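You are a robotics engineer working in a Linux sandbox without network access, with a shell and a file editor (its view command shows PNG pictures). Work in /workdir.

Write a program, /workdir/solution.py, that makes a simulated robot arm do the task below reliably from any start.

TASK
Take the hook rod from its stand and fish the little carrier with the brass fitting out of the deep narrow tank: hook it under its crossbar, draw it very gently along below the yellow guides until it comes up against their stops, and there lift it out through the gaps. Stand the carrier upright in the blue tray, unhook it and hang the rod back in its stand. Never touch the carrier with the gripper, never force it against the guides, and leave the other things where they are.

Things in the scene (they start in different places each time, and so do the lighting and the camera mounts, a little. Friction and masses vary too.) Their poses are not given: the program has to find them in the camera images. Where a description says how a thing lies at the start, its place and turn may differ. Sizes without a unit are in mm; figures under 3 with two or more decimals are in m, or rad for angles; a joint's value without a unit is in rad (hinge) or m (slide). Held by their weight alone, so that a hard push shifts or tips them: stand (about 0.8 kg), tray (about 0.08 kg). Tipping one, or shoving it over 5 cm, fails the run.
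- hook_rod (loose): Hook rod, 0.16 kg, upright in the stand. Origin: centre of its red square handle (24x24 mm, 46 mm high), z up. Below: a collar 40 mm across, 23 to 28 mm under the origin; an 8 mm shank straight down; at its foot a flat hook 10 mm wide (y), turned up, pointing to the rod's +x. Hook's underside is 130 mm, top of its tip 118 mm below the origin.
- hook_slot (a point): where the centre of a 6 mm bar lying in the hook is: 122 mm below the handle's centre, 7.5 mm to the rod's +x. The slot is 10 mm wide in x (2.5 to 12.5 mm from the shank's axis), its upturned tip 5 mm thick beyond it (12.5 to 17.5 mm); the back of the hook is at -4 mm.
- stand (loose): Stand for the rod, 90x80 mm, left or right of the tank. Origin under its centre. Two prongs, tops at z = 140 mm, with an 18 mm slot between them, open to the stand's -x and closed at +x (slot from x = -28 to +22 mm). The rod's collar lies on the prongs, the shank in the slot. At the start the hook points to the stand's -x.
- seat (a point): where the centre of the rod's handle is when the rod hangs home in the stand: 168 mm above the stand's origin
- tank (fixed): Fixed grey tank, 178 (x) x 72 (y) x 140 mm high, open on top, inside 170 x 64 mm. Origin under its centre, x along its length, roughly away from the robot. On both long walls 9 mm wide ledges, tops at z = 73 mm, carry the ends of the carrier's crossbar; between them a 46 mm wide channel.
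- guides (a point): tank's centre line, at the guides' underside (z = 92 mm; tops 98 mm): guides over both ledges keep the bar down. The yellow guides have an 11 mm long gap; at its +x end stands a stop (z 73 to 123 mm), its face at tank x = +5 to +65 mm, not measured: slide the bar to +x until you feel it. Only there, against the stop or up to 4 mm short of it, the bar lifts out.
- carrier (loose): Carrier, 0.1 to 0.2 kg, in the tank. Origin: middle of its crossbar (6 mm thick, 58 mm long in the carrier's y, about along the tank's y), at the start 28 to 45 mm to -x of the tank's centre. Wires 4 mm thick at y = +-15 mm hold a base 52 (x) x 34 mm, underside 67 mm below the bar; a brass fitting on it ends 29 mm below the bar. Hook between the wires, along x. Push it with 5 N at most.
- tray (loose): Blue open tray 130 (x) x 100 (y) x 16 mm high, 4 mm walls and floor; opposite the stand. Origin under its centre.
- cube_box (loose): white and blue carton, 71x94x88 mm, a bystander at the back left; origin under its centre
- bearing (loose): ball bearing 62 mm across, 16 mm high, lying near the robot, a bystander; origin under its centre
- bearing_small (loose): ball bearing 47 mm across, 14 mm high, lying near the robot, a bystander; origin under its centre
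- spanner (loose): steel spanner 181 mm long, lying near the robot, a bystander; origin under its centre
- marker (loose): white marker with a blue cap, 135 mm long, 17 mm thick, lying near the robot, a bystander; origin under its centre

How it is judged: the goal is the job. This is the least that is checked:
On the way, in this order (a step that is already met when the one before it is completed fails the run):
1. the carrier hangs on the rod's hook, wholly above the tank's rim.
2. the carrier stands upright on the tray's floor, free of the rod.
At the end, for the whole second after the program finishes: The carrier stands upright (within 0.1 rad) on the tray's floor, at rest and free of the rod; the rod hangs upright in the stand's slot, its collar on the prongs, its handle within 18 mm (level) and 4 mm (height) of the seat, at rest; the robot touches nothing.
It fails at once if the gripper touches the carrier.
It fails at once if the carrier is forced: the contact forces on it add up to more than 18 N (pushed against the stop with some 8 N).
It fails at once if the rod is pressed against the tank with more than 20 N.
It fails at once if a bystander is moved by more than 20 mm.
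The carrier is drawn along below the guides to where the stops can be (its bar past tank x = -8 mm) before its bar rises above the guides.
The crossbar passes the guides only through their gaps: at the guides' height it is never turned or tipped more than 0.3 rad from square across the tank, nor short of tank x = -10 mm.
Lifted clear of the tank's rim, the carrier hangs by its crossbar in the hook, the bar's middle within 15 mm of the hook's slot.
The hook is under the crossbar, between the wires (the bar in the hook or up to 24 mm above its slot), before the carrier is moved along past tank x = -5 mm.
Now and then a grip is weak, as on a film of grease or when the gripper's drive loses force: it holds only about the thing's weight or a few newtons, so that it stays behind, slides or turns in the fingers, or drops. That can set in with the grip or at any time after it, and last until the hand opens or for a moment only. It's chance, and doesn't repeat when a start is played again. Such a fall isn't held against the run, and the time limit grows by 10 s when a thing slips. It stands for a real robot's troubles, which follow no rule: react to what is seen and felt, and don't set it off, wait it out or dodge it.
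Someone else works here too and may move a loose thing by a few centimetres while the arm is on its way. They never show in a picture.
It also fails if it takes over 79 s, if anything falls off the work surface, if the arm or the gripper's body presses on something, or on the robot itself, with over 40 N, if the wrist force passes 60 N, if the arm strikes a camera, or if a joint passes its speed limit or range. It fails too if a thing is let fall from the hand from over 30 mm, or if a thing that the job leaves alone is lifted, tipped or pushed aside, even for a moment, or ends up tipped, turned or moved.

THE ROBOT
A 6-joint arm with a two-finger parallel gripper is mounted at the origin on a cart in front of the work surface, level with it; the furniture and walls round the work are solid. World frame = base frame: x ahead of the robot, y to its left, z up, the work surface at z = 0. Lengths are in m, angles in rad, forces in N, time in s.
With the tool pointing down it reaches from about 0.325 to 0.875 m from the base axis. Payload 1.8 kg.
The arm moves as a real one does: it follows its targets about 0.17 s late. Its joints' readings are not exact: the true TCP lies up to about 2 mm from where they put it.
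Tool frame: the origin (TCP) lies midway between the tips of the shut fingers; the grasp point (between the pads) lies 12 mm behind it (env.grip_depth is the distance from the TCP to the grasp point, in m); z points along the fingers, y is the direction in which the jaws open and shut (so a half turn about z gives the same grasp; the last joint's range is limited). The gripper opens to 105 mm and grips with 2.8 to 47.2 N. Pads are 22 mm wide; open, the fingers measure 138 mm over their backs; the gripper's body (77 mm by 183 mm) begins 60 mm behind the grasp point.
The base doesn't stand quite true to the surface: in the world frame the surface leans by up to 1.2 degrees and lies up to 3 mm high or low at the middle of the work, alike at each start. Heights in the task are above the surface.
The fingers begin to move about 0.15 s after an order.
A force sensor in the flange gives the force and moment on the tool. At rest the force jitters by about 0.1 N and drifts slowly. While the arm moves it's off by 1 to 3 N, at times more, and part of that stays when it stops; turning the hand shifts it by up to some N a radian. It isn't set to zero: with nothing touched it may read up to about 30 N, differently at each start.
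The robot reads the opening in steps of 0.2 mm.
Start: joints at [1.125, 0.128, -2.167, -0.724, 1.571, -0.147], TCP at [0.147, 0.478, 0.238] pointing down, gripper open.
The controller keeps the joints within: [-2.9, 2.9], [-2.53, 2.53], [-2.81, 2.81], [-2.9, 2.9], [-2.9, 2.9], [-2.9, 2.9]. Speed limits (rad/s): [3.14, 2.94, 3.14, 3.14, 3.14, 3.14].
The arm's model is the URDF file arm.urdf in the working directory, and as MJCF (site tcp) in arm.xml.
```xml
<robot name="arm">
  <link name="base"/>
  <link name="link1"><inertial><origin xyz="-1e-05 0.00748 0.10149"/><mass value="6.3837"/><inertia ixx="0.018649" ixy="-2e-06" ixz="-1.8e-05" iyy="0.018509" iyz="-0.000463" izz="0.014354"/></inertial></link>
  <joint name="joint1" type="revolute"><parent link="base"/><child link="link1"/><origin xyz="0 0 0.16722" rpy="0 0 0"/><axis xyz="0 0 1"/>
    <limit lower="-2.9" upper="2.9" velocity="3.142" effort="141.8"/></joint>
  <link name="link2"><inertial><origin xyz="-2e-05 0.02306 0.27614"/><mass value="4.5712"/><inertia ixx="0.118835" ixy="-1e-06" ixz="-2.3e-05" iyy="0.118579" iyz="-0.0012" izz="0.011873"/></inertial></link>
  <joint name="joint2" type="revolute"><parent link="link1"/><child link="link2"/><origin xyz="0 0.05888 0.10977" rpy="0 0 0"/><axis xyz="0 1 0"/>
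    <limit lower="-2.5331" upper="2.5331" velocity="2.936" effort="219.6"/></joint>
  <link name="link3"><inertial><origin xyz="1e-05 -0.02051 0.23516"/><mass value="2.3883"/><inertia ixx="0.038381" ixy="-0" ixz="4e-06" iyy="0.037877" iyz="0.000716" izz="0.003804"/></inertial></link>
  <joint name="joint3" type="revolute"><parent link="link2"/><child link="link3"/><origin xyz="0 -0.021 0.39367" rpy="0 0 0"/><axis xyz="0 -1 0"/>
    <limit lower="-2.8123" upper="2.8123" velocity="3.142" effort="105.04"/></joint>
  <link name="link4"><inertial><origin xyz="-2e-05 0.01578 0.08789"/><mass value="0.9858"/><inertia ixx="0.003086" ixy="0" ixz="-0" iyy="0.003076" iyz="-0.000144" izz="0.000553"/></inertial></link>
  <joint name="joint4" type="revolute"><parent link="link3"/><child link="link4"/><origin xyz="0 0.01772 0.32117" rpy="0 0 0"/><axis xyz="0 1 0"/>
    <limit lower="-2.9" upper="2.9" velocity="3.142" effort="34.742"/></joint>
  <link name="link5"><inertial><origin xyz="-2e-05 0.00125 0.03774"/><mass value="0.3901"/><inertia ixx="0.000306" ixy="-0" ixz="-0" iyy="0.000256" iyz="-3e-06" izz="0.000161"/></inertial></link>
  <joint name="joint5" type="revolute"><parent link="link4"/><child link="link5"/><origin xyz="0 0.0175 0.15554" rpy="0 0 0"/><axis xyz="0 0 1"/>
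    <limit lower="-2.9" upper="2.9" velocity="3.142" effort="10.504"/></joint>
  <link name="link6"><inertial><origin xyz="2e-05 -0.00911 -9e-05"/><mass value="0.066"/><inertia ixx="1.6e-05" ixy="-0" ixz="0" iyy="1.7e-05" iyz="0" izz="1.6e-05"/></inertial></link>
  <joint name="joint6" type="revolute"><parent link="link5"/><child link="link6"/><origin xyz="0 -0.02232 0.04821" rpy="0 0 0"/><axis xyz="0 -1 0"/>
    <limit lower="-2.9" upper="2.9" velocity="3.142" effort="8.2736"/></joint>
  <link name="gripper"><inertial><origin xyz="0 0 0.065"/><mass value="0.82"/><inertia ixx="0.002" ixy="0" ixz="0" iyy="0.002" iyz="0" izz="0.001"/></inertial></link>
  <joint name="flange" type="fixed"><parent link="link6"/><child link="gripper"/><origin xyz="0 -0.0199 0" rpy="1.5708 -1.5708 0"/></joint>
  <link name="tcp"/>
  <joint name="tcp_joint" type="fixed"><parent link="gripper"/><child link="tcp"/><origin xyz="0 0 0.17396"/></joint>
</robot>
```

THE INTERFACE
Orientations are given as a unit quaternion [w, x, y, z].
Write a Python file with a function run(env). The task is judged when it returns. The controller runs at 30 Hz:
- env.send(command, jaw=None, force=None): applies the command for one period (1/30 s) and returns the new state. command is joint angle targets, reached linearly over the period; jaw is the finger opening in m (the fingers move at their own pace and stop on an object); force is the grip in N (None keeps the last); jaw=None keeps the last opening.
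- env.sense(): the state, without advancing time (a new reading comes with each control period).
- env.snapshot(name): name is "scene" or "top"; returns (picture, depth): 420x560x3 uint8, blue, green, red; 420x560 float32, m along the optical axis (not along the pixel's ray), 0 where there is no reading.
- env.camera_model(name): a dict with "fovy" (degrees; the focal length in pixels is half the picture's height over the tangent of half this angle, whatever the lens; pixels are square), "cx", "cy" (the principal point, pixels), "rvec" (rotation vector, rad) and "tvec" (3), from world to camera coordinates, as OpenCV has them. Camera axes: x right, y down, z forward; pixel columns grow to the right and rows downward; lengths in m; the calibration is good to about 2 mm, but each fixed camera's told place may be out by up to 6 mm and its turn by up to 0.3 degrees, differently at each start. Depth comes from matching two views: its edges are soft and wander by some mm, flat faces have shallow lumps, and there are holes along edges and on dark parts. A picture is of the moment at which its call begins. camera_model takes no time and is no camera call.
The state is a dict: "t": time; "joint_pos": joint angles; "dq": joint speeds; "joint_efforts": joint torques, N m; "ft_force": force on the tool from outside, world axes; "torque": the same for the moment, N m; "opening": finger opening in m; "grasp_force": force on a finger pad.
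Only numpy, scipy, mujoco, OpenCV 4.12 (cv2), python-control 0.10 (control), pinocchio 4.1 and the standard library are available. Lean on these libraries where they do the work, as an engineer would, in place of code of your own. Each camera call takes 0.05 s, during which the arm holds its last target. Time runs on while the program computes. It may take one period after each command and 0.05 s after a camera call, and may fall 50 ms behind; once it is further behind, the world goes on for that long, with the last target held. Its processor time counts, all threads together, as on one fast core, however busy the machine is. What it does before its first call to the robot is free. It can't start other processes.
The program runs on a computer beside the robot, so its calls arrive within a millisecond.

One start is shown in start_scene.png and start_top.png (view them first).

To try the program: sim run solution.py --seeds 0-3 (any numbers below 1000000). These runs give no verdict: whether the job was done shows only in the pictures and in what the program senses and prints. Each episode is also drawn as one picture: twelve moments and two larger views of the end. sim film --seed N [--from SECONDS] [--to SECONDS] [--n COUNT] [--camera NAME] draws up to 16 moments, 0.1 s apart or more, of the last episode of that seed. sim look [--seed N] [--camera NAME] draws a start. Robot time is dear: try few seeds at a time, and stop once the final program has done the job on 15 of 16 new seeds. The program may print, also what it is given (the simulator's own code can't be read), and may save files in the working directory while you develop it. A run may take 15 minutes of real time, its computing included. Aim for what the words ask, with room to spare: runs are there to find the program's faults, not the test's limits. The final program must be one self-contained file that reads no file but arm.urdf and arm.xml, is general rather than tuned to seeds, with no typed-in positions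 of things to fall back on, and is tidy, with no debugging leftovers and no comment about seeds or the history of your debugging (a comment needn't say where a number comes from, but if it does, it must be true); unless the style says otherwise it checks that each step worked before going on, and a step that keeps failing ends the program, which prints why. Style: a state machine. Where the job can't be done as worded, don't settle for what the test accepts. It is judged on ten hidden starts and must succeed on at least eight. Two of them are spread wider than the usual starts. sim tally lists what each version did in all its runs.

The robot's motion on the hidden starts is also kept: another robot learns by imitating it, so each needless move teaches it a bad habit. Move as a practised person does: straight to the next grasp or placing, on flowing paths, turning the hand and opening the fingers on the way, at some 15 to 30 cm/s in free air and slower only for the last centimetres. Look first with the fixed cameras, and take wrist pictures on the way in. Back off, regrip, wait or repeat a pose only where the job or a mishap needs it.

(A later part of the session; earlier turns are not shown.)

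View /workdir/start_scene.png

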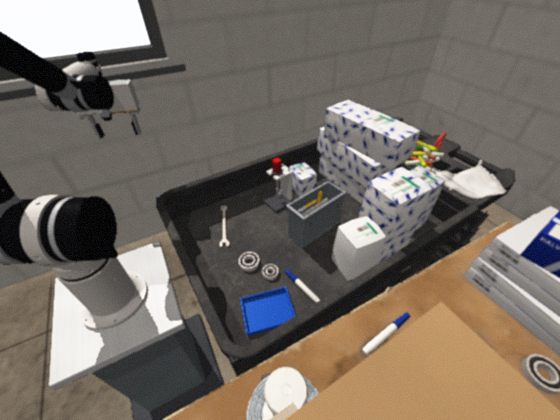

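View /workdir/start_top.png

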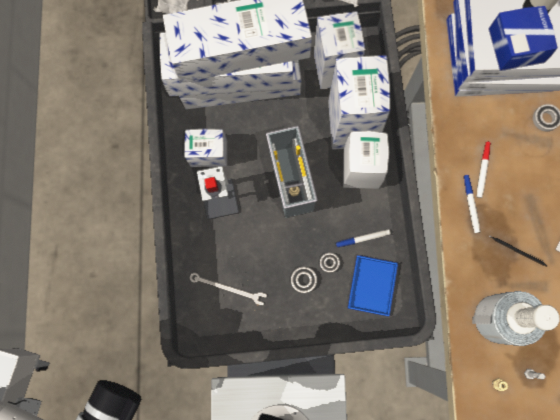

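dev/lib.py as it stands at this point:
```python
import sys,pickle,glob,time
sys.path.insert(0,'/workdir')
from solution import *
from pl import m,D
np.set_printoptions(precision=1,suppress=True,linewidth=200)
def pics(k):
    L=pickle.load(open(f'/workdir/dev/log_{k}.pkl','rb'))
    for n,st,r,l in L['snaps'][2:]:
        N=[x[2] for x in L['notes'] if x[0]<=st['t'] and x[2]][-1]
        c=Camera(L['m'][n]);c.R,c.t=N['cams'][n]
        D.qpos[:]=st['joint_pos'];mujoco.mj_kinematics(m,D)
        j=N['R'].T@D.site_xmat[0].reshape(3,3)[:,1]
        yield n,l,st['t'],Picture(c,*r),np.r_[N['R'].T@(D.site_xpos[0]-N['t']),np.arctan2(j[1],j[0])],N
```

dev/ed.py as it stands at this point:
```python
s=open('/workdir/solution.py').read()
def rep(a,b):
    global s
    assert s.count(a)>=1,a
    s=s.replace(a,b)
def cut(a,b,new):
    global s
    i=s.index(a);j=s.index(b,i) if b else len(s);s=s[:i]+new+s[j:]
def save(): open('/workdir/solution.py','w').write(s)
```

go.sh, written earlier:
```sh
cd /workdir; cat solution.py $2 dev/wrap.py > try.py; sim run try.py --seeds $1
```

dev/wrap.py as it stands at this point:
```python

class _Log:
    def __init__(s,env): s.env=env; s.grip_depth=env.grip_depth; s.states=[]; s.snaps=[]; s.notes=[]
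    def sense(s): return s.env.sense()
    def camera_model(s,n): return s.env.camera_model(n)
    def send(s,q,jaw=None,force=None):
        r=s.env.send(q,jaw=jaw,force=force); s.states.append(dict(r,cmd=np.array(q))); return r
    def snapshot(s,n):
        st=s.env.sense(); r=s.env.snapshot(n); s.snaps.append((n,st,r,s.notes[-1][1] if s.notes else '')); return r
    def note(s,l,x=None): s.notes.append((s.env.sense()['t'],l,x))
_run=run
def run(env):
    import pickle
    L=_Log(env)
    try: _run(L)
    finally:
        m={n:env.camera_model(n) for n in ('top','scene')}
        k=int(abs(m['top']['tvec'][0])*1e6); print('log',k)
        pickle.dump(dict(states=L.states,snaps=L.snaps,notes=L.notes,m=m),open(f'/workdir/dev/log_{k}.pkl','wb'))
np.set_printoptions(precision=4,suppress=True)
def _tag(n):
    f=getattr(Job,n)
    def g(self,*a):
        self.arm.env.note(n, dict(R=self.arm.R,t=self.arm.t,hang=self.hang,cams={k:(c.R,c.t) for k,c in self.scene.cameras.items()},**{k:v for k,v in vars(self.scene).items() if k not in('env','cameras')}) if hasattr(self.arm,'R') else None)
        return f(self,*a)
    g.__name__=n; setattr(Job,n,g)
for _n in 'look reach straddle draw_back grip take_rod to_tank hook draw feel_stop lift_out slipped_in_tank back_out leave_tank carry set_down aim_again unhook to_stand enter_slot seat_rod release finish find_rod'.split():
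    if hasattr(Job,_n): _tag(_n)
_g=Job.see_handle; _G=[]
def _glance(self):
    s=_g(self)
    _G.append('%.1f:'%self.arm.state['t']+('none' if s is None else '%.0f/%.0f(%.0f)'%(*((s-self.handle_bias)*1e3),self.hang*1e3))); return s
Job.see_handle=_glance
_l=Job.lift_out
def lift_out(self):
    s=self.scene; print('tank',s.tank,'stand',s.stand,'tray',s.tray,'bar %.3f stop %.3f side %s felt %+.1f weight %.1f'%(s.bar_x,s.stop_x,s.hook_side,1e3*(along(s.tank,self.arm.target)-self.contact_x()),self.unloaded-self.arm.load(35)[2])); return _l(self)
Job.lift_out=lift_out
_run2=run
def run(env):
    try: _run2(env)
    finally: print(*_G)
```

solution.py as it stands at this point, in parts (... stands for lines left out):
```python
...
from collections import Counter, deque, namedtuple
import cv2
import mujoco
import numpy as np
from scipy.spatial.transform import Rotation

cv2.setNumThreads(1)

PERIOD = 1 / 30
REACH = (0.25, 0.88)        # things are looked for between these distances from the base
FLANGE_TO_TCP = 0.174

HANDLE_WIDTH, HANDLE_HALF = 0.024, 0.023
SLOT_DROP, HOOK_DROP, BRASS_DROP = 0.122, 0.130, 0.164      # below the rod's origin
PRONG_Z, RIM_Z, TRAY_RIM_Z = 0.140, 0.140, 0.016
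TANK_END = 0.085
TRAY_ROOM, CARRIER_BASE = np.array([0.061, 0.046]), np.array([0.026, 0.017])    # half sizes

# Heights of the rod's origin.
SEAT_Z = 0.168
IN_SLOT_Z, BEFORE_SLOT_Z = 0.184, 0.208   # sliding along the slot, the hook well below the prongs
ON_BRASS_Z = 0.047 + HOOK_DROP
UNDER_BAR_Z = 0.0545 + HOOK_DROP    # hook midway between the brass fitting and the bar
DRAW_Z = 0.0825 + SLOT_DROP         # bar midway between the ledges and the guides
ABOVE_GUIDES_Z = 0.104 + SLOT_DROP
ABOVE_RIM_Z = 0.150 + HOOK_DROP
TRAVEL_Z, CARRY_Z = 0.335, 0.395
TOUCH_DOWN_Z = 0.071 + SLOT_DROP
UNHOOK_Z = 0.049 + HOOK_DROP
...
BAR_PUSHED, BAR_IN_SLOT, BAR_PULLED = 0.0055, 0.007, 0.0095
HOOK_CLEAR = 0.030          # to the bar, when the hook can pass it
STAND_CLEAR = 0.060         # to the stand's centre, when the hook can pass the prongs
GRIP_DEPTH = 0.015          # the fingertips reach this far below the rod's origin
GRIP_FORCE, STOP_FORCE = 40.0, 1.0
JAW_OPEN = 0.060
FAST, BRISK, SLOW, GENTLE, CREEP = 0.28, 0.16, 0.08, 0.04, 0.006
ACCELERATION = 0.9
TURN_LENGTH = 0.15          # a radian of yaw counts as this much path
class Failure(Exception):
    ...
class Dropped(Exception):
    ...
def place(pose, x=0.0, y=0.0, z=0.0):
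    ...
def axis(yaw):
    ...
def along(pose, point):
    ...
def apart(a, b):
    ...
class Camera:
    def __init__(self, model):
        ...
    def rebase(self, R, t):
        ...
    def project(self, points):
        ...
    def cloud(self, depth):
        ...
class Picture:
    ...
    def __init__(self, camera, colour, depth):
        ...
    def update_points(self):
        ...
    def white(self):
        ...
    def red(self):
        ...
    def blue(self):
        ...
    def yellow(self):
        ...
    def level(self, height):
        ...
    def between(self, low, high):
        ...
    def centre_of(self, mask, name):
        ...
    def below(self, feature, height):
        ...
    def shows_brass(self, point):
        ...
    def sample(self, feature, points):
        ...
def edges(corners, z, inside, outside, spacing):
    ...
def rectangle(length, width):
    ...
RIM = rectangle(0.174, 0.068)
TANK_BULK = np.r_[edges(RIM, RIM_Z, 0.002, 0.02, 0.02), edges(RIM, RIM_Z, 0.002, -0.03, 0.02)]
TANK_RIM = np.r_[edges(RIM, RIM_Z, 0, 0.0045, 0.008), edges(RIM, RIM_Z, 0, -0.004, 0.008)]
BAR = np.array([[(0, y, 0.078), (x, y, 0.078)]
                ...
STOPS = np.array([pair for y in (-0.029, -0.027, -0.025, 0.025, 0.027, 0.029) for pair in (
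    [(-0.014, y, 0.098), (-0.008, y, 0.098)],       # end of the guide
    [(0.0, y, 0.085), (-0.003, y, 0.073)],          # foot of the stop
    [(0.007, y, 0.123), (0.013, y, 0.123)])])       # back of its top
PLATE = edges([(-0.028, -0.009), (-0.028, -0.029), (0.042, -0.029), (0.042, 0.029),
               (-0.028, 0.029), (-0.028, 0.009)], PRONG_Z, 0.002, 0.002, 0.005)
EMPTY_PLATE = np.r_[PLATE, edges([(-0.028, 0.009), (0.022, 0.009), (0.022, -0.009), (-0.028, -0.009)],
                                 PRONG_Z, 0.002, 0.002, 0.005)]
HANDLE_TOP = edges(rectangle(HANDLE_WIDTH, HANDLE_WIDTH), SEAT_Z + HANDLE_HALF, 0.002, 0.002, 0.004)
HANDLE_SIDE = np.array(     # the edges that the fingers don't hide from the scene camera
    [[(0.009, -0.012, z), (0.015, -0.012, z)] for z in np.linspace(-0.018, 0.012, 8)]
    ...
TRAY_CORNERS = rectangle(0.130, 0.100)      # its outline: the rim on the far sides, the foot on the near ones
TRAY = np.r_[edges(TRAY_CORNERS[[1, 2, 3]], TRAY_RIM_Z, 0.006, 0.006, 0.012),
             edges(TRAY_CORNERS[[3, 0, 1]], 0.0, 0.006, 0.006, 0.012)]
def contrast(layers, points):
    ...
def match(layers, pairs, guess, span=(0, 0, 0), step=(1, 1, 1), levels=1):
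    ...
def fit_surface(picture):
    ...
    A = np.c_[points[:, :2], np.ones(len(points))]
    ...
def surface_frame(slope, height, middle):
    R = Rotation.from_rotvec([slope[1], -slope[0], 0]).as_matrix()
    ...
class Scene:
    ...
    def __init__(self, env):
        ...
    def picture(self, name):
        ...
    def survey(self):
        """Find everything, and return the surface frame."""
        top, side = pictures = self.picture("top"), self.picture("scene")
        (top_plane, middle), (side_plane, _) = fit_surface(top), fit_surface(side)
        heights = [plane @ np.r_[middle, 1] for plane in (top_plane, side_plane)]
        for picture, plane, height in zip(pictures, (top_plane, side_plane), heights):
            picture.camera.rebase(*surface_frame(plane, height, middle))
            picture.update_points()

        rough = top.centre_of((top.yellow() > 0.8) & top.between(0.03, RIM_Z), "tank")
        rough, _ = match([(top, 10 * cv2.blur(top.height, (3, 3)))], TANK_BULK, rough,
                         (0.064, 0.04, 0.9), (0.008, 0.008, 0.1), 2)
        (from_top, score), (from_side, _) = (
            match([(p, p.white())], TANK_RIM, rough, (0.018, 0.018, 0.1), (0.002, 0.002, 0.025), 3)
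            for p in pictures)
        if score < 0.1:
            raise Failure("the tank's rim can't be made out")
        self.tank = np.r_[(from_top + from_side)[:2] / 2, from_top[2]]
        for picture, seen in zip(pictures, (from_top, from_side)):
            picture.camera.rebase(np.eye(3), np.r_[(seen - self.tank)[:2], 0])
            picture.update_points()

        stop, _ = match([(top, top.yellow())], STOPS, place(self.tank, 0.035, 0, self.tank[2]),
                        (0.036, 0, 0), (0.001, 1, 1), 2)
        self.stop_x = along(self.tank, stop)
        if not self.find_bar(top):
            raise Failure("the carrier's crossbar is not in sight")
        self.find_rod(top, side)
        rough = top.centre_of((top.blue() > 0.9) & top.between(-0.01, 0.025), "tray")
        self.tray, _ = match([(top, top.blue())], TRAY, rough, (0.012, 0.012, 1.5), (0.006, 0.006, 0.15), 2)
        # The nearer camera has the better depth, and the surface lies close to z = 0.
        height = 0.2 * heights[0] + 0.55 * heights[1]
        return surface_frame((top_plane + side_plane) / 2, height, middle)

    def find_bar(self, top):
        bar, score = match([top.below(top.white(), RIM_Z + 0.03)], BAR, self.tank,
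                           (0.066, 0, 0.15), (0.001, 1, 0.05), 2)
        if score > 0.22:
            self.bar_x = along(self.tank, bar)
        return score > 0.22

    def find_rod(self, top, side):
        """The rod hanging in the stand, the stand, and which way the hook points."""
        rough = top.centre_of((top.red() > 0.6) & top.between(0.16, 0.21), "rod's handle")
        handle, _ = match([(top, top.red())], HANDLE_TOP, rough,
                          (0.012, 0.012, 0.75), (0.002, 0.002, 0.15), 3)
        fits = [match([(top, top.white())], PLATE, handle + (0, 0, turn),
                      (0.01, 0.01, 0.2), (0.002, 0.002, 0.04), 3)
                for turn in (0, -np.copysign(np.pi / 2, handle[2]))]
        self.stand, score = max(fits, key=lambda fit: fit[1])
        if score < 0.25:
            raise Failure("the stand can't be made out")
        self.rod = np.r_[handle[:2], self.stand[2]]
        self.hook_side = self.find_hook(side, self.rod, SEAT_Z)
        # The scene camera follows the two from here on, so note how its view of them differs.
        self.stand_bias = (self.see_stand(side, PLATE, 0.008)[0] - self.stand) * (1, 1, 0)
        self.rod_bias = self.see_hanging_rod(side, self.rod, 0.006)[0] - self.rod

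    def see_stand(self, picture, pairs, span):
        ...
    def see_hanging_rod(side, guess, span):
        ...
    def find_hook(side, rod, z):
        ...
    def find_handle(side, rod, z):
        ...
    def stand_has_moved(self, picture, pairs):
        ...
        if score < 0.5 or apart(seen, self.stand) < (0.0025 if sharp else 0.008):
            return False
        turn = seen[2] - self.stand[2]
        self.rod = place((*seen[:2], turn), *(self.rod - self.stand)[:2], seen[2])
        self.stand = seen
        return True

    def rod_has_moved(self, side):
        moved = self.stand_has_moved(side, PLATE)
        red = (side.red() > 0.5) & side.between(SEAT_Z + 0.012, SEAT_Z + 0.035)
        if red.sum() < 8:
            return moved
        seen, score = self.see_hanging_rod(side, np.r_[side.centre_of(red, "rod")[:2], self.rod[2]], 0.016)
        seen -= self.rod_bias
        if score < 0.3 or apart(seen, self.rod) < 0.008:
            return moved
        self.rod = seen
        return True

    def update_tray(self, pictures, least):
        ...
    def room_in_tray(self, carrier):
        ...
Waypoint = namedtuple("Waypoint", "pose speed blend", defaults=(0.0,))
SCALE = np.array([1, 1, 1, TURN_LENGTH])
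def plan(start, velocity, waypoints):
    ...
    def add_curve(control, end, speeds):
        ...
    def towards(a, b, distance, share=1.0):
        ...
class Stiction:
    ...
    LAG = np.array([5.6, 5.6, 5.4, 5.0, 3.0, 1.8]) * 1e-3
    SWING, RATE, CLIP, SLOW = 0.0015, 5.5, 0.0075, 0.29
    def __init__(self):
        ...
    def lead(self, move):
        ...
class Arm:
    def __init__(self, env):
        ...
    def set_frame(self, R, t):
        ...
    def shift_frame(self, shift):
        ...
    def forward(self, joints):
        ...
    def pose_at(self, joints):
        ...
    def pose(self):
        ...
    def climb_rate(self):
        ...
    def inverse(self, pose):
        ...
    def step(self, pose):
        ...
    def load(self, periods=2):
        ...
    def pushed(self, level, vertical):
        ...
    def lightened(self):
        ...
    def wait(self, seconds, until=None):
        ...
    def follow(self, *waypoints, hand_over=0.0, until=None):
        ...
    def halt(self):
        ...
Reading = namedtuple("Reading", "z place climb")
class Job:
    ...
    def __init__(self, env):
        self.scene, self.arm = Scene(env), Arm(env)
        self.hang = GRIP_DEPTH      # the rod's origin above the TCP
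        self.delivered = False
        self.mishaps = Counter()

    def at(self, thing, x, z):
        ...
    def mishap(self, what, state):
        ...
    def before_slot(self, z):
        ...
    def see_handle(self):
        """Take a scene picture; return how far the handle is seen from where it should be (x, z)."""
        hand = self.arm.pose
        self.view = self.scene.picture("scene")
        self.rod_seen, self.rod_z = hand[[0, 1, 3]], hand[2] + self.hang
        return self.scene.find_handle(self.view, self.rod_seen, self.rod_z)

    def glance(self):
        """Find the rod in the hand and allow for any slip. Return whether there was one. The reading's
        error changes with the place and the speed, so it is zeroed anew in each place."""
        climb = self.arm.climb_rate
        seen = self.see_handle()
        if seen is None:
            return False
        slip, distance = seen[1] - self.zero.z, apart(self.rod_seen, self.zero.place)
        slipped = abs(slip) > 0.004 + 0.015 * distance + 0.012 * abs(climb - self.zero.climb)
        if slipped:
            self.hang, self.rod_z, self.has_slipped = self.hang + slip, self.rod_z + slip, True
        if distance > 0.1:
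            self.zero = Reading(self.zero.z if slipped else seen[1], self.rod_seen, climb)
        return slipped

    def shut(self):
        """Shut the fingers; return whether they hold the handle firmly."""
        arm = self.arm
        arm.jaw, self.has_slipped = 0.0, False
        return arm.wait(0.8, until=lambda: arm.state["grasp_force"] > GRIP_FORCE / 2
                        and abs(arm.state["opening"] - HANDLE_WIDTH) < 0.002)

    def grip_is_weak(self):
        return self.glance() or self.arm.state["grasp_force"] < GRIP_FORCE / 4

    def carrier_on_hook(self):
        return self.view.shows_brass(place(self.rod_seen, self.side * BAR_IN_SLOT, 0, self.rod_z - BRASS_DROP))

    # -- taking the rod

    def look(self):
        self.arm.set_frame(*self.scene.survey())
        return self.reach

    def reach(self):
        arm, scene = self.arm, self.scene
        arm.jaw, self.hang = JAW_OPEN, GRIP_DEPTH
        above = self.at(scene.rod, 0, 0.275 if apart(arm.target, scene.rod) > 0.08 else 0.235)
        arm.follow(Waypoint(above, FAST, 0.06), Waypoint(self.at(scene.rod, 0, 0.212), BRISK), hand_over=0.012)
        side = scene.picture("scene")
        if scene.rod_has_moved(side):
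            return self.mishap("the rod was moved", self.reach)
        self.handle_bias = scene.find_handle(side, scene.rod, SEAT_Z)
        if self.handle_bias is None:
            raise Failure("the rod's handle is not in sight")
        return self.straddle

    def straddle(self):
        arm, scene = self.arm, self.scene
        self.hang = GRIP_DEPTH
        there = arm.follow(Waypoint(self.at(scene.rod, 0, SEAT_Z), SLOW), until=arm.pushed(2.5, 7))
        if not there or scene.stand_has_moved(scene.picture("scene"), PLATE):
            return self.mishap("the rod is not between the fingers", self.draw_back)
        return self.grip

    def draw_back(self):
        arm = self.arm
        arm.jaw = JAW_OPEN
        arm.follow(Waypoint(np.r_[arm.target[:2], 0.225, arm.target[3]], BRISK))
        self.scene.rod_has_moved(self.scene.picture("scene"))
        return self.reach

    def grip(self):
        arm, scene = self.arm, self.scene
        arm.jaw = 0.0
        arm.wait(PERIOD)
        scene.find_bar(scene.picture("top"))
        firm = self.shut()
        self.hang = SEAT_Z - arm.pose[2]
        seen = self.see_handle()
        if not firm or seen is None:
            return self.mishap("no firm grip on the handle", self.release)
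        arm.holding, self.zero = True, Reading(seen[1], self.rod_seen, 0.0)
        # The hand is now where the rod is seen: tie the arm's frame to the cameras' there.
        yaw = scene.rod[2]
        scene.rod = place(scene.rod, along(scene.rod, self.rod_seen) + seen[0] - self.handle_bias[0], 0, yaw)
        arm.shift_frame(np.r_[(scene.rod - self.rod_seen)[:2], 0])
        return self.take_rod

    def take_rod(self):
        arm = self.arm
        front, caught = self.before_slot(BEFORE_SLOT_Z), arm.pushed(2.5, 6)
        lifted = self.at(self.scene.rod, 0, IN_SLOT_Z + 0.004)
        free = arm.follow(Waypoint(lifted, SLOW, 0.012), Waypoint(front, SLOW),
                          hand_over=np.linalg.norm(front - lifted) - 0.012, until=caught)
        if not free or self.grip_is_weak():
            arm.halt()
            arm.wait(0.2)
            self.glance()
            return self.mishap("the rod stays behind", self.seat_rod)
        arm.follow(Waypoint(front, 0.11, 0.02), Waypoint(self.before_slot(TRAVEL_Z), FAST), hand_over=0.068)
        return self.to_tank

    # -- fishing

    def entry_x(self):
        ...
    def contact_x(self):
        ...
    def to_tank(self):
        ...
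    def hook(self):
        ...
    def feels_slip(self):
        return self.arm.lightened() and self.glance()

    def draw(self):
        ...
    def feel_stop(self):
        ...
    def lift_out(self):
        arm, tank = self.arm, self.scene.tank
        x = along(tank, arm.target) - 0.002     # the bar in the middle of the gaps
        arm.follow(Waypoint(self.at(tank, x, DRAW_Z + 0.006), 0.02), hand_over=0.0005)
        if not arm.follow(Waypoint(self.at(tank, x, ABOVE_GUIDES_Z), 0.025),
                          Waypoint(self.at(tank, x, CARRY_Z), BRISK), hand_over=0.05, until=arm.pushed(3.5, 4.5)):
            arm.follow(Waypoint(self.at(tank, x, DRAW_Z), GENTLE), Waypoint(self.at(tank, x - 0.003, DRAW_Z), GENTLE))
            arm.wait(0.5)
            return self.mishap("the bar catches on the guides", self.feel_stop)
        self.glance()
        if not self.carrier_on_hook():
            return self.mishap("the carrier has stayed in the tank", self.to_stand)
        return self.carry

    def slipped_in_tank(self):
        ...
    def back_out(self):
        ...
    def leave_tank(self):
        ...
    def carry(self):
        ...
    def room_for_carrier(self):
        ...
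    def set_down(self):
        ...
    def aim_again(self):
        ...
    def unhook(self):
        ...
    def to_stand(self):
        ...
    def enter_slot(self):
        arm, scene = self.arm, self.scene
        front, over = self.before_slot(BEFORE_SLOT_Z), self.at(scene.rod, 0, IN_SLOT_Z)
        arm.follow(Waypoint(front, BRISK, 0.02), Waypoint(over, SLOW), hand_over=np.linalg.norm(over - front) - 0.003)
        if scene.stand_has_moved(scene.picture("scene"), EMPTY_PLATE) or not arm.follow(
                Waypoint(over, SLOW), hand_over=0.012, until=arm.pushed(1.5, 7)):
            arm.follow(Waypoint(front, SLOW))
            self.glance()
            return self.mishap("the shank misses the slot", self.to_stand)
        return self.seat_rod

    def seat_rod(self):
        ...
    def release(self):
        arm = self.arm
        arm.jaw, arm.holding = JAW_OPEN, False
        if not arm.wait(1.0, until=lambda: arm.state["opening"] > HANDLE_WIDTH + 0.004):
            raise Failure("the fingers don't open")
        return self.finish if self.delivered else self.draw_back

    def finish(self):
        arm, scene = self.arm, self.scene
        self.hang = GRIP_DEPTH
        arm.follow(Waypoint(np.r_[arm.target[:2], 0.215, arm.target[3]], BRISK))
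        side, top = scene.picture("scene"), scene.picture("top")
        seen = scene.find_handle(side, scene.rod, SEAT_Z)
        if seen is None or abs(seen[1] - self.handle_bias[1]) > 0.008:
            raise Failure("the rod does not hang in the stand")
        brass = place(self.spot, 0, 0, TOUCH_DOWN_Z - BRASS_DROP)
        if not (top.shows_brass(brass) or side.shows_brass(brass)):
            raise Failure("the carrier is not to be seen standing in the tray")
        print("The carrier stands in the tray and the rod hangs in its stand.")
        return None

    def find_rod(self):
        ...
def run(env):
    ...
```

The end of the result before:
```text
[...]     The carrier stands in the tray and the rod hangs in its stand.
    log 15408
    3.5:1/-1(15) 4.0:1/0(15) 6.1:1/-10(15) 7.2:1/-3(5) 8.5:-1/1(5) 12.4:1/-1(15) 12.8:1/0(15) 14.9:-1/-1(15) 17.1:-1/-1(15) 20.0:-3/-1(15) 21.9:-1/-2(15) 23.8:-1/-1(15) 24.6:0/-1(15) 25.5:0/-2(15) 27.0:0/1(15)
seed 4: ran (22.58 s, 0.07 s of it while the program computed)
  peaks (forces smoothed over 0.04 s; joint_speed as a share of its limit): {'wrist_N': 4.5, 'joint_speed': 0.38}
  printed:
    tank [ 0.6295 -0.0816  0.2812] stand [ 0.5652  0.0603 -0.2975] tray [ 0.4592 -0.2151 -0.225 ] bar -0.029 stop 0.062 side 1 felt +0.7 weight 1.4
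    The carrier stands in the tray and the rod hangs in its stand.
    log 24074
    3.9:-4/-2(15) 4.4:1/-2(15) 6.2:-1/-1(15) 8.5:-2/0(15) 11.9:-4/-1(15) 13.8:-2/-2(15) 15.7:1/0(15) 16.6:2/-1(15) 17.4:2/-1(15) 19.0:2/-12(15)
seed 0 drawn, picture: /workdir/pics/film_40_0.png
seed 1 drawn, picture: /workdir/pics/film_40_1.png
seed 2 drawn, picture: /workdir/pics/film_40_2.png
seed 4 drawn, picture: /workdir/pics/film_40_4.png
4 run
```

```bash
cd /workdir; sim film --seed 0 --from 4.0 --to 8.5 --n 16 --camera scene; sim tally; cd dev; rm log_20246.pkl; cat > a.py <<'E'
from lib import *
for k in (37860,19423,28102,34042,49734,12672,13416,26847,24696,24388,15408):
    o=[]
    for n,l,t,p,hand,N in pics(k):
        if n=='scene' and l in('reach','draw_back','finish') and k!=24388:
            red=(p.red()>.5)&p.between(.18,.203);g=np.r_[p.centre_of(red,'')[:2],N['rod'][2]]
            s,sc=Scene.see_hanging_rod(p,g,.016);d=(s-N['rod_bias']-N['rod'])[:2];y=N['rod'][2]
            o.append('%s %.1f %.1f (%.2f,%d) %s'%(l,d@axis(y)[:2]*1e3,d@axis(y+np.pi/2)[:2]*1e3,sc,red.sum(),Scene.find_handle(p,N['rod'],.168)*1e3))
    print(k,*o)
E
python a.py
```

View /workdir/pics/part_2_0.png

```text
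picture: /workdir/pics/part_2_0.png
version 1, dev/cap.py: 6 runs, on seeds 0-5; peak wrist force 0 N, highest fall 0 mm, largest shift of a thing to be left alone 0 mm
version 2, try.py: 2 runs, on seeds 0-1; peak wrist force 3 N, highest fall 0 mm, largest shift of a thing to be left alone 0 mm
version 3, try.py: 2 runs, on seeds 0-1; peak wrist force 5 N, highest fall 4 mm, largest shift of a thing to be left alone 0 mm
version 4, try.py: 6 runs, on seeds 2-7; peak wrist force 5 N, highest fall 4 mm, largest shift of a thing to be left alone 0 mm
version 5, try.py: 4 runs, on seeds 4,8-10; peak wrist force 0 N, highest fall 0 mm, largest shift of a thing to be left alone 0 mm
version 6, try.py: 4 runs, on seeds 4,8-10; peak wrist force 7 N, highest fall 4 mm, largest shift of a thing to be left alone 0 mm
version 7, try.py: 6 runs, on seeds 9-14; peak wrist force 5 N, highest fall 4 mm, largest shift of a thing to be left alone 0 mm
version 8, try.py: 6 runs, on seeds 0-5; peak wrist force 54 N, highest fall 144 mm, largest shift of a thing to be left alone 0 mm
version 9, try.py: 4 runs, on seeds 0-2,4; peak wrist force 8 N, highest fall 5 mm, largest shift of a thing to be left alone 0 mm
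The program as it stands hasn't run.
37860 reach -0.2 -1.9 (0.30,38) [-1.   4.5] finish 0.6 -1.0 (0.37,39) [0. 5.]
19423 reach -0.6 -0.6 (0.59,86) [-2.  1.] finish -0.7 -1.2 (0.43,86) [-2. -1.]
28102 reach 0.5 -2.0 (0.26,31) [-2.5  3.5] finish -1.1 -1.3 (0.25,32) [-3.5  2.5]
34042 reach -0.3 0.2 (0.56,38) [-0.5  3. ] finish -1.1 1.6 (0.56,32) [-1.5  3. ]
49734 reach -0.7 -1.6 (0.33,33) [-3.  2.] finish -1.5 -1.0 (0.33,32) [-4.   2.5]
12672 reach -1.2 -1.3 (0.47,74) [-3.5  2. ] finish -1.9 -1.9 (0.37,64) [-2.5  2. ]
13416 reach 0.0 -0.5 (0.70,78) [-0.5  1.5] finish -0.8 -1.2 (0.53,90) [-0.5  0.5]
26847 reach 1.1 -0.8 (0.54,69) [-4.  3.] finish 0.1 -0.4 (0.49,69) [-3.5  4.5]
24696 reach -1.3 -1.6 (0.34,74) [-1.5  5.5] finish -1.0 -1.2 (0.34,68) [-2.5  7. ]
24388
15408 reach -0.1 -0.5 (0.56,29) [0.  3.5] draw_back -0.8 0.3 (0.56,31) [-0.5  3.5] reach -1.0 -0.4 (0.56,32) [-0.5  3.5] finish -1.4 -0.2 (0.56,29) [-0.5  3. ]
```

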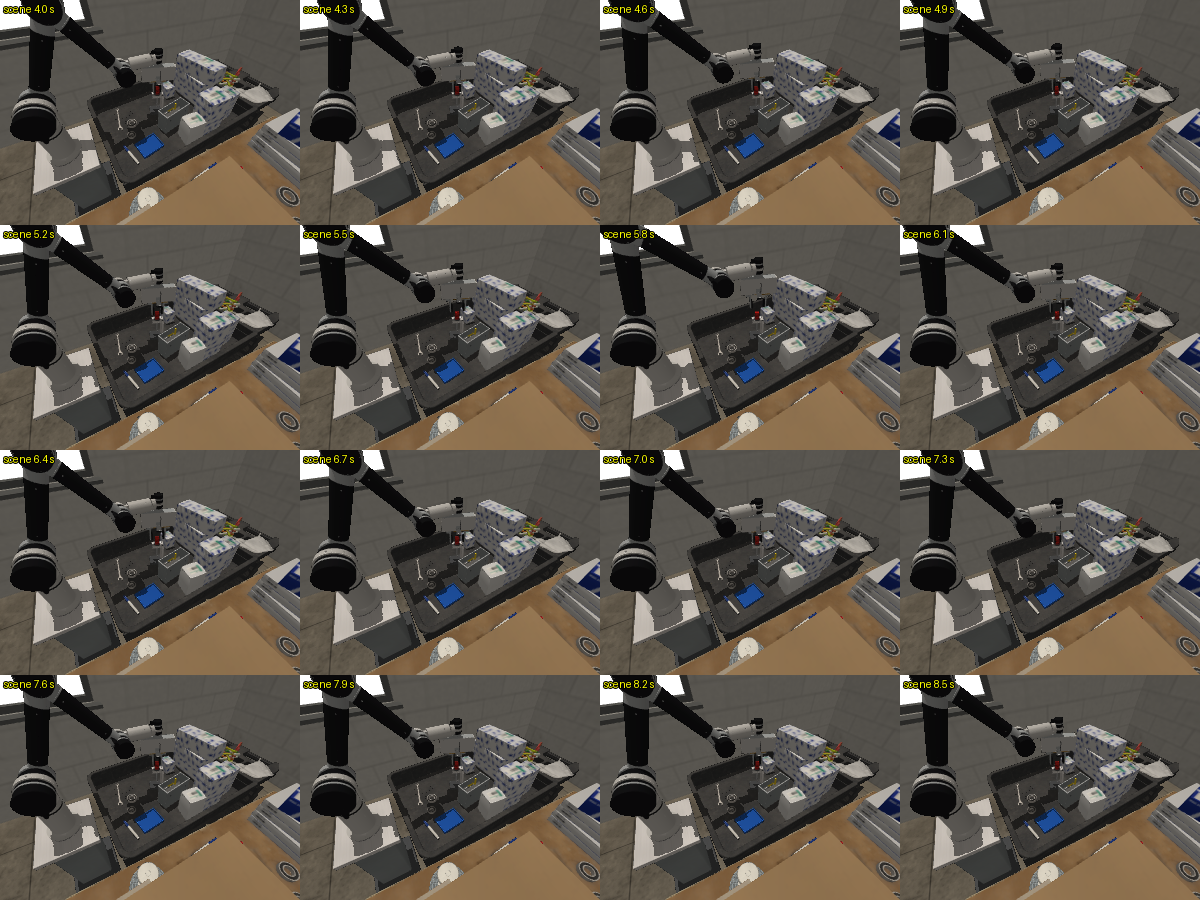

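```bash
cd /workdir/dev; python - <<'E'
from ed import *
rep("top.red() > 0.6) & top.between","top.red() > 0.4) & top.between")
rep("(side.red() > 0.5) & side","(side.red() > 0.35) & side")
rep('''        if not self.find_bar(top):''','''        self.bar_x = -0.0365    # the middle of where it can start
        if not self.find_bar(top):''')
rep('''BAR, self.tank,
                           (0.066, 0, 0.15)''','''BAR,
                           place(self.tank, self.bar_x, 0, self.tank[2]), (0.02, 0, 0.15)''')
rep("def rod_has_moved(self, side):","def rod_has_moved(self, side, least):")
rep("if score < 0.3 or apart(seen, self.rod) < 0.008:","if score < 0.2 or apart(seen, self.rod) < least:")
cut("    def glance(","    def shut(",'''    def glance(self):
        """Find the rod in the hand and allow for any slip. Return whether there was one. The reading's
        error changes with the place and the speed, so it is zeroed once in each place."""
        climb = self.arm.climb_rate
        seen = self.see_handle()
        if seen is None:
            return False
        zero = min(self.zeros, key=lambda reading: apart(reading.place, self.rod_seen))
        slip, distance = seen[1] - zero.z, apart(zero.place, self.rod_seen)
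        slipped = abs(slip) > 0.004 + 0.015 * distance + 0.012 * abs(climb - zero.climb)
        if slipped:
            self.hang, self.rod_z, self.has_slipped = self.hang + slip, self.rod_z + slip, True
        elif distance > 0.1:
            self.zeros.append(Reading(seen[1], self.rod_seen, climb))
        return slipped

''')
cut("    def reach(","    def take_rod(",'''    def reach(self):
        arm, rod = self.arm, self.scene.rod
        arm.jaw, self.hang = JAW_OPEN, GRIP_DEPTH
        above = self.at(rod, 0, 0.275 if apart(arm.target, rod) > 0.08 else 0.232)
        way = [Waypoint(above, FAST, 0.06), Waypoint(self.at(rod, 0, ABOVE_HANDLE_Z), BRISK)]
        middle = (arm.target + above) / 2
        if np.hypot(*middle[:2]) < BASE_BERTH < apart(arm.target, rod):
            middle[:2] *= (BASE_BERTH + 0.03) / np.hypot(*middle[:2])
            way.insert(0, Waypoint(middle, FAST, 0.3))
        arm.follow(*way, hand_over=0.012)
        return self.aim

    def aim(self):
        scene = self.scene
        side = scene.picture("scene")
        if scene.rod_has_moved(side, 0.003 if self.zeros else 0.006):
            return self.mishap("the rod has moved", self.reach)
        self.handle_bias = scene.find_handle(side, scene.rod, SEAT_Z)
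        if self.handle_bias is None:
            raise Failure("the rod's handle is not in sight")
        return self.straddle

    def straddle(self):
        arm, scene = self.arm, self.scene
        there = arm.follow(Waypoint(self.at(scene.rod, 0, SEAT_Z), SLOW), until=arm.pushed(2.5, 7))
        if not there or scene.stand_has_moved(scene.picture("scene"), PLATE):
            return self.mishap("the rod is not between the fingers", self.draw_back)
        return self.grip

    def lift_off(self):
        """Raise the open fingers just clear of the handle."""
        arm = self.arm
        arm.jaw, self.hang = JAW_OPEN, GRIP_DEPTH
        arm.follow(Waypoint(self.at(arm.target[[0, 1, 3]], 0, ABOVE_HANDLE_Z + 0.015), BRISK))

    def draw_back(self):
        self.lift_off()
        return self.aim

    def grip(self):
        arm, scene = self.arm, self.scene
        arm.jaw = 0.0
        arm.wait(PERIOD)
        scene.find_bar(scene.picture("top"))
        if not self.shut():
            return self.mishap("no firm grip on the handle", self.release)
        arm.holding, self.hang = True, SEAT_Z - arm.pose[2]
        seen = self.see_handle()
        seen = self.handle_bias if seen is None else seen
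        # The jaws centre the handle, so how far they first move it is the cameras' error along them.
        error = 0.0 if self.zeros else seen[0] - self.handle_bias[0]
        scene.rod = place(scene.rod, along(scene.rod, self.rod_seen) + error, 0, scene.rod[2])
        arm.shift_frame(np.r_[(scene.rod - self.rod_seen)[:2], 0])
        self.zeros = [Reading(seen[1], scene.rod, 0.0)]
        return self.take_rod

''')
rep('''        self.delivered = False
''','''        self.zeros = []             # readings of the held handle's height, with no slip
        self.next_feel = 0.0
        self.delivered = False
''')
rep("SEAT_Z = 0.168\n","SEAT_Z, ABOVE_HANDLE_Z = 0.168, 0.212\n")
rep("FLANGE_TO_TCP =","BASE_BERTH = 0.38           # the hand swings round the base at about this distance or more\nFLANGE_TO_TCP =")
rep('''        return self.arm.lightened() and self.glance()
''','''        """Glance at the rod when weight comes off the hand."""
        now = self.arm.state["t"]
        if now < self.next_feel or not self.arm.lightened():
            return False
        self.next_feel = now + 0.3
        return self.glance()
''')
cut("        if not arm.follow(Waypoint(self.at(tank, x, ABOVE_GUIDES_Z), 0.025),","        self.glance()\n        if not self.carrier_on_hook",'''        gap, out = Waypoint(self.at(tank, x, ABOVE_GUIDES_Z), 0.025), Waypoint(self.at(tank, x, CARRY_Z), BRISK)
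        if not (arm.follow(gap, out, hand_over=CARRY_Z - ABOVE_GUIDES_Z, until=arm.pushed(2.5, 3.5))
                and arm.follow(out, hand_over=0.05, until=arm.pushed(3.5, 6))):
            arm.follow(Waypoint(self.at(tank, x, DRAW_Z), GENTLE), Waypoint(self.at(tank, x - 0.003, DRAW_Z), GENTLE))
            arm.wait(0.5)
            return self.mishap("the carrier catches on the guides", self.feel_stop)
''')
rep('''        if scene.stand_has_moved(scene.picture("scene"), EMPTY_PLATE) or not arm.follow(
                Waypoint(over, SLOW), hand_over=0.012, until=arm.pushed(1.5, 7)):
            arm.follow(Waypoint(front, SLOW))
''','''        self.glance()
        if scene.stand_has_moved(self.view, EMPTY_PLATE) or not arm.follow(
                Waypoint(self.at(scene.rod, 0, IN_SLOT_Z), SLOW), hand_over=0.012, until=arm.pushed(1.5, 7)):
            arm.follow(Waypoint(front, SLOW))
''')
cut("    def finish(","def run(",'''    def rod_hangs_in_stand(self, side):
        self.scene.rod_has_moved(side, 0.003)
        seen = self.scene.find_handle(side, self.scene.rod, SEAT_Z)
        return seen is not None and abs(seen[1] - self.handle_bias[1]) < 0.008

    def finish(self):
        self.lift_off()
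        side, top = self.scene.picture("scene"), self.scene.picture("top")
        if not self.rod_hangs_in_stand(side):
            raise Failure("the rod does not hang in the stand")
        brass = place(self.spot, 0, 0, TOUCH_DOWN_Z - BRASS_DROP)
        if not (top.shows_brass(brass) or side.shows_brass(brass)):
            raise Failure("the carrier is not to be seen standing in the tray")
        print("The carrier stands in the tray and the rod hangs in its stand.")
        return None

    def find_rod(self):
        """After a drop the job can go on if the rod has come to hang in the stand."""
        arm = self.arm
        arm.halt()
        arm.jaw = JAW_OPEN
        arm.wait(0.5)
        if not self.rod_hangs_in_stand(self.scene.picture("scene")):
            raise Failure("the rod has fallen where it can't be taken again")
        return self.finish if self.delivered else self.draw_back


''')
save()
w=open('wrap.py').read().replace("look reach straddle","look reach aim straddle").replace("snaps=L.snaps,","snaps=L.snaps[:28],")
w+='''
_p=Arm.pushed;_M={}
def _pushed(self,level,vertical):
    f=_p(self,level,vertical);zero=self.load(8);import sys;n=sys._getframe(1).f_code.co_name
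    def g():
        r=np.array([apart(self.load(),zero)/level,abs(self.load()[2]-zero[2])/vertical]);_M[n]=np.maximum(_M.get(n,0),r);return f()
    return g
Arm.pushed=_pushed
_run3=run
def run(env):
    try:_run3(env)
    finally: print('guards',*['%s %.1f/%.1f'%(k,*v) for k,v in _M.items()])
'''
open('wrap.py','w').write(w)
E
cat > rev.py <<'E'

_r0=run
def run(env):
    j=Job(env);st=j.look;home=None
    while st.__name__!='take_rod':
        st=st();home=j.arm.target.copy() if home is None else home
    a=j.arm;p=a.target.copy();T=np.array([0,0,0,-np.pi]);up=np.array([0,0,.006,0])
    a.follow(Waypoint(p+up,.05),Waypoint(p+up+T,.2),Waypoint(p+T+up/6,.05));a.wait(.3);a.holding=False;a.jaw=.06;a.wait(.5)
    a.follow(Waypoint(p+T+up*16,.2),Waypoint(p+up*16,.25),Waypoint(home,.28));a.wait(.3)
    _r0(env)
E
cat > a.py <<'E'
from lib import *
import os;os.chdir('/workdir')
class E:
    def sense(s): return dict(joint_pos=np.array([0,.3,-2,-.7,1.57,-1.5]))
a=Arm(E());a.set_frame(np.eye(3),np.zeros(3))
np.set_printoptions(precision=2)
for z in (.17,.25,.38):
  for r in np.arange(.5,.27,-.01):
    try:
        for zz in np.linspace(a.pose_at(a.joints)[2],z,10): a.joints=a.inverse(np.r_[(a.pose_at(a.joints)[0]*3+r)/4,0,zz,0])
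        a.joints=a.inverse(np.array([r,0,z,0]))
        if r<.345: print(z,round(r,2),a.joints)
    except Failure as e: print(z,r,e);break
E
python a.py; sh go.sh 6 dev/rev.py
```

```text
0.17 0.34 [-0.22 -0.06 -2.71 -1.08  1.57 -1.79]
0.17 0.33 [-0.22 -0.09 -2.74 -1.08  1.57 -1.79]
0.17 0.32 [-0.23 -0.12 -2.76 -1.07  1.57 -1.8 ]
0.17 0.31 [-0.24 -0.15 -2.78 -1.06  1.57 -1.81]
0.17 0.3 [-0.25 -0.19 -2.8  -1.04  1.57 -1.82]
0.17 0.2899999999999998 the way leads out of the arm's reach
0.25 0.34 [-0.22 -0.36 -2.52 -0.59  1.57 -1.79]
0.25 0.33 [-0.22 -0.4  -2.54 -0.57  1.57 -1.79]
0.25 0.32 [-0.23 -0.44 -2.56 -0.55  1.57 -1.8 ]
0.25 0.31 [-0.24 -0.48 -2.57 -0.52  1.57 -1.81]
0.25 0.3 [-0.25 -0.52 -2.59 -0.49  1.57 -1.82]
0.25 0.29 [-0.25 -0.56 -2.6  -0.46  1.57 -1.83]
0.25 0.28 [-0.26 -0.61 -2.61 -0.43  1.57 -1.83]
0.38 0.34 [-0.22 -0.51 -2.16 -0.08  1.57 -1.79]
0.38 0.33 [-0.22 -0.54 -2.17 -0.06  1.57 -1.79]
0.38 0.32 [-0.23 -0.57 -2.18 -0.04  1.57 -1.8 ]
0.38 0.31 [-0.24 -0.6  -2.19 -0.01  1.57 -1.81]
0.38 0.3 [-0.25 -0.64 -2.2   0.01  1.57 -1.82]
0.38 0.29 [-0.25 -0.67 -2.21  0.03  1.57 -1.83]
0.38 0.28 [-0.26 -0.7  -2.21  0.06  1.57 -1.83]
seed 6: ran (33.42 s, 0.14 s of it while the program computed)
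  peaks (forces smoothed over 0.04 s; joint_speed as a share of its limit): {'wrist_N': 4.88, 'joint_speed': 0.53}
  printed:
    tank [ 0.5767 -0.0014 -0.275 ] stand [ 0.48    0.1412 -0.08  ] tray [ 0.4907 -0.1679 -0.075 ] bar -0.042 stop 0.018 side -1 felt -0.1 weight 2.0
    The carrier stands in the tray and the rod hangs in its stand.
    log 52413
    3.5:1/1(15) 15.7:1/-1(16) 16.1:0/-1(16) 18.0:-1/0(16) 20.3:0/0(16) 22.8:1/1(16) 24.7:-1/-1(16) 26.3:-1/2(16) 27.1:-1/2(16) 28.0:-1/2(16) 29.7:0/-1(16) 30.2:1/-1(16)
    guards straddle 0.1/0.2 take_rod 0.3/0.5 hook 0.2/0.3 draw 0.1/0.4 lift_out 0.3/0.2 set_down 0.2/0.5 enter_slot 0.2/0.1 seat_rod 0.1/0.2
seed 6 drawn, picture: /workdir/pics/film_41_6.png
1 run
```

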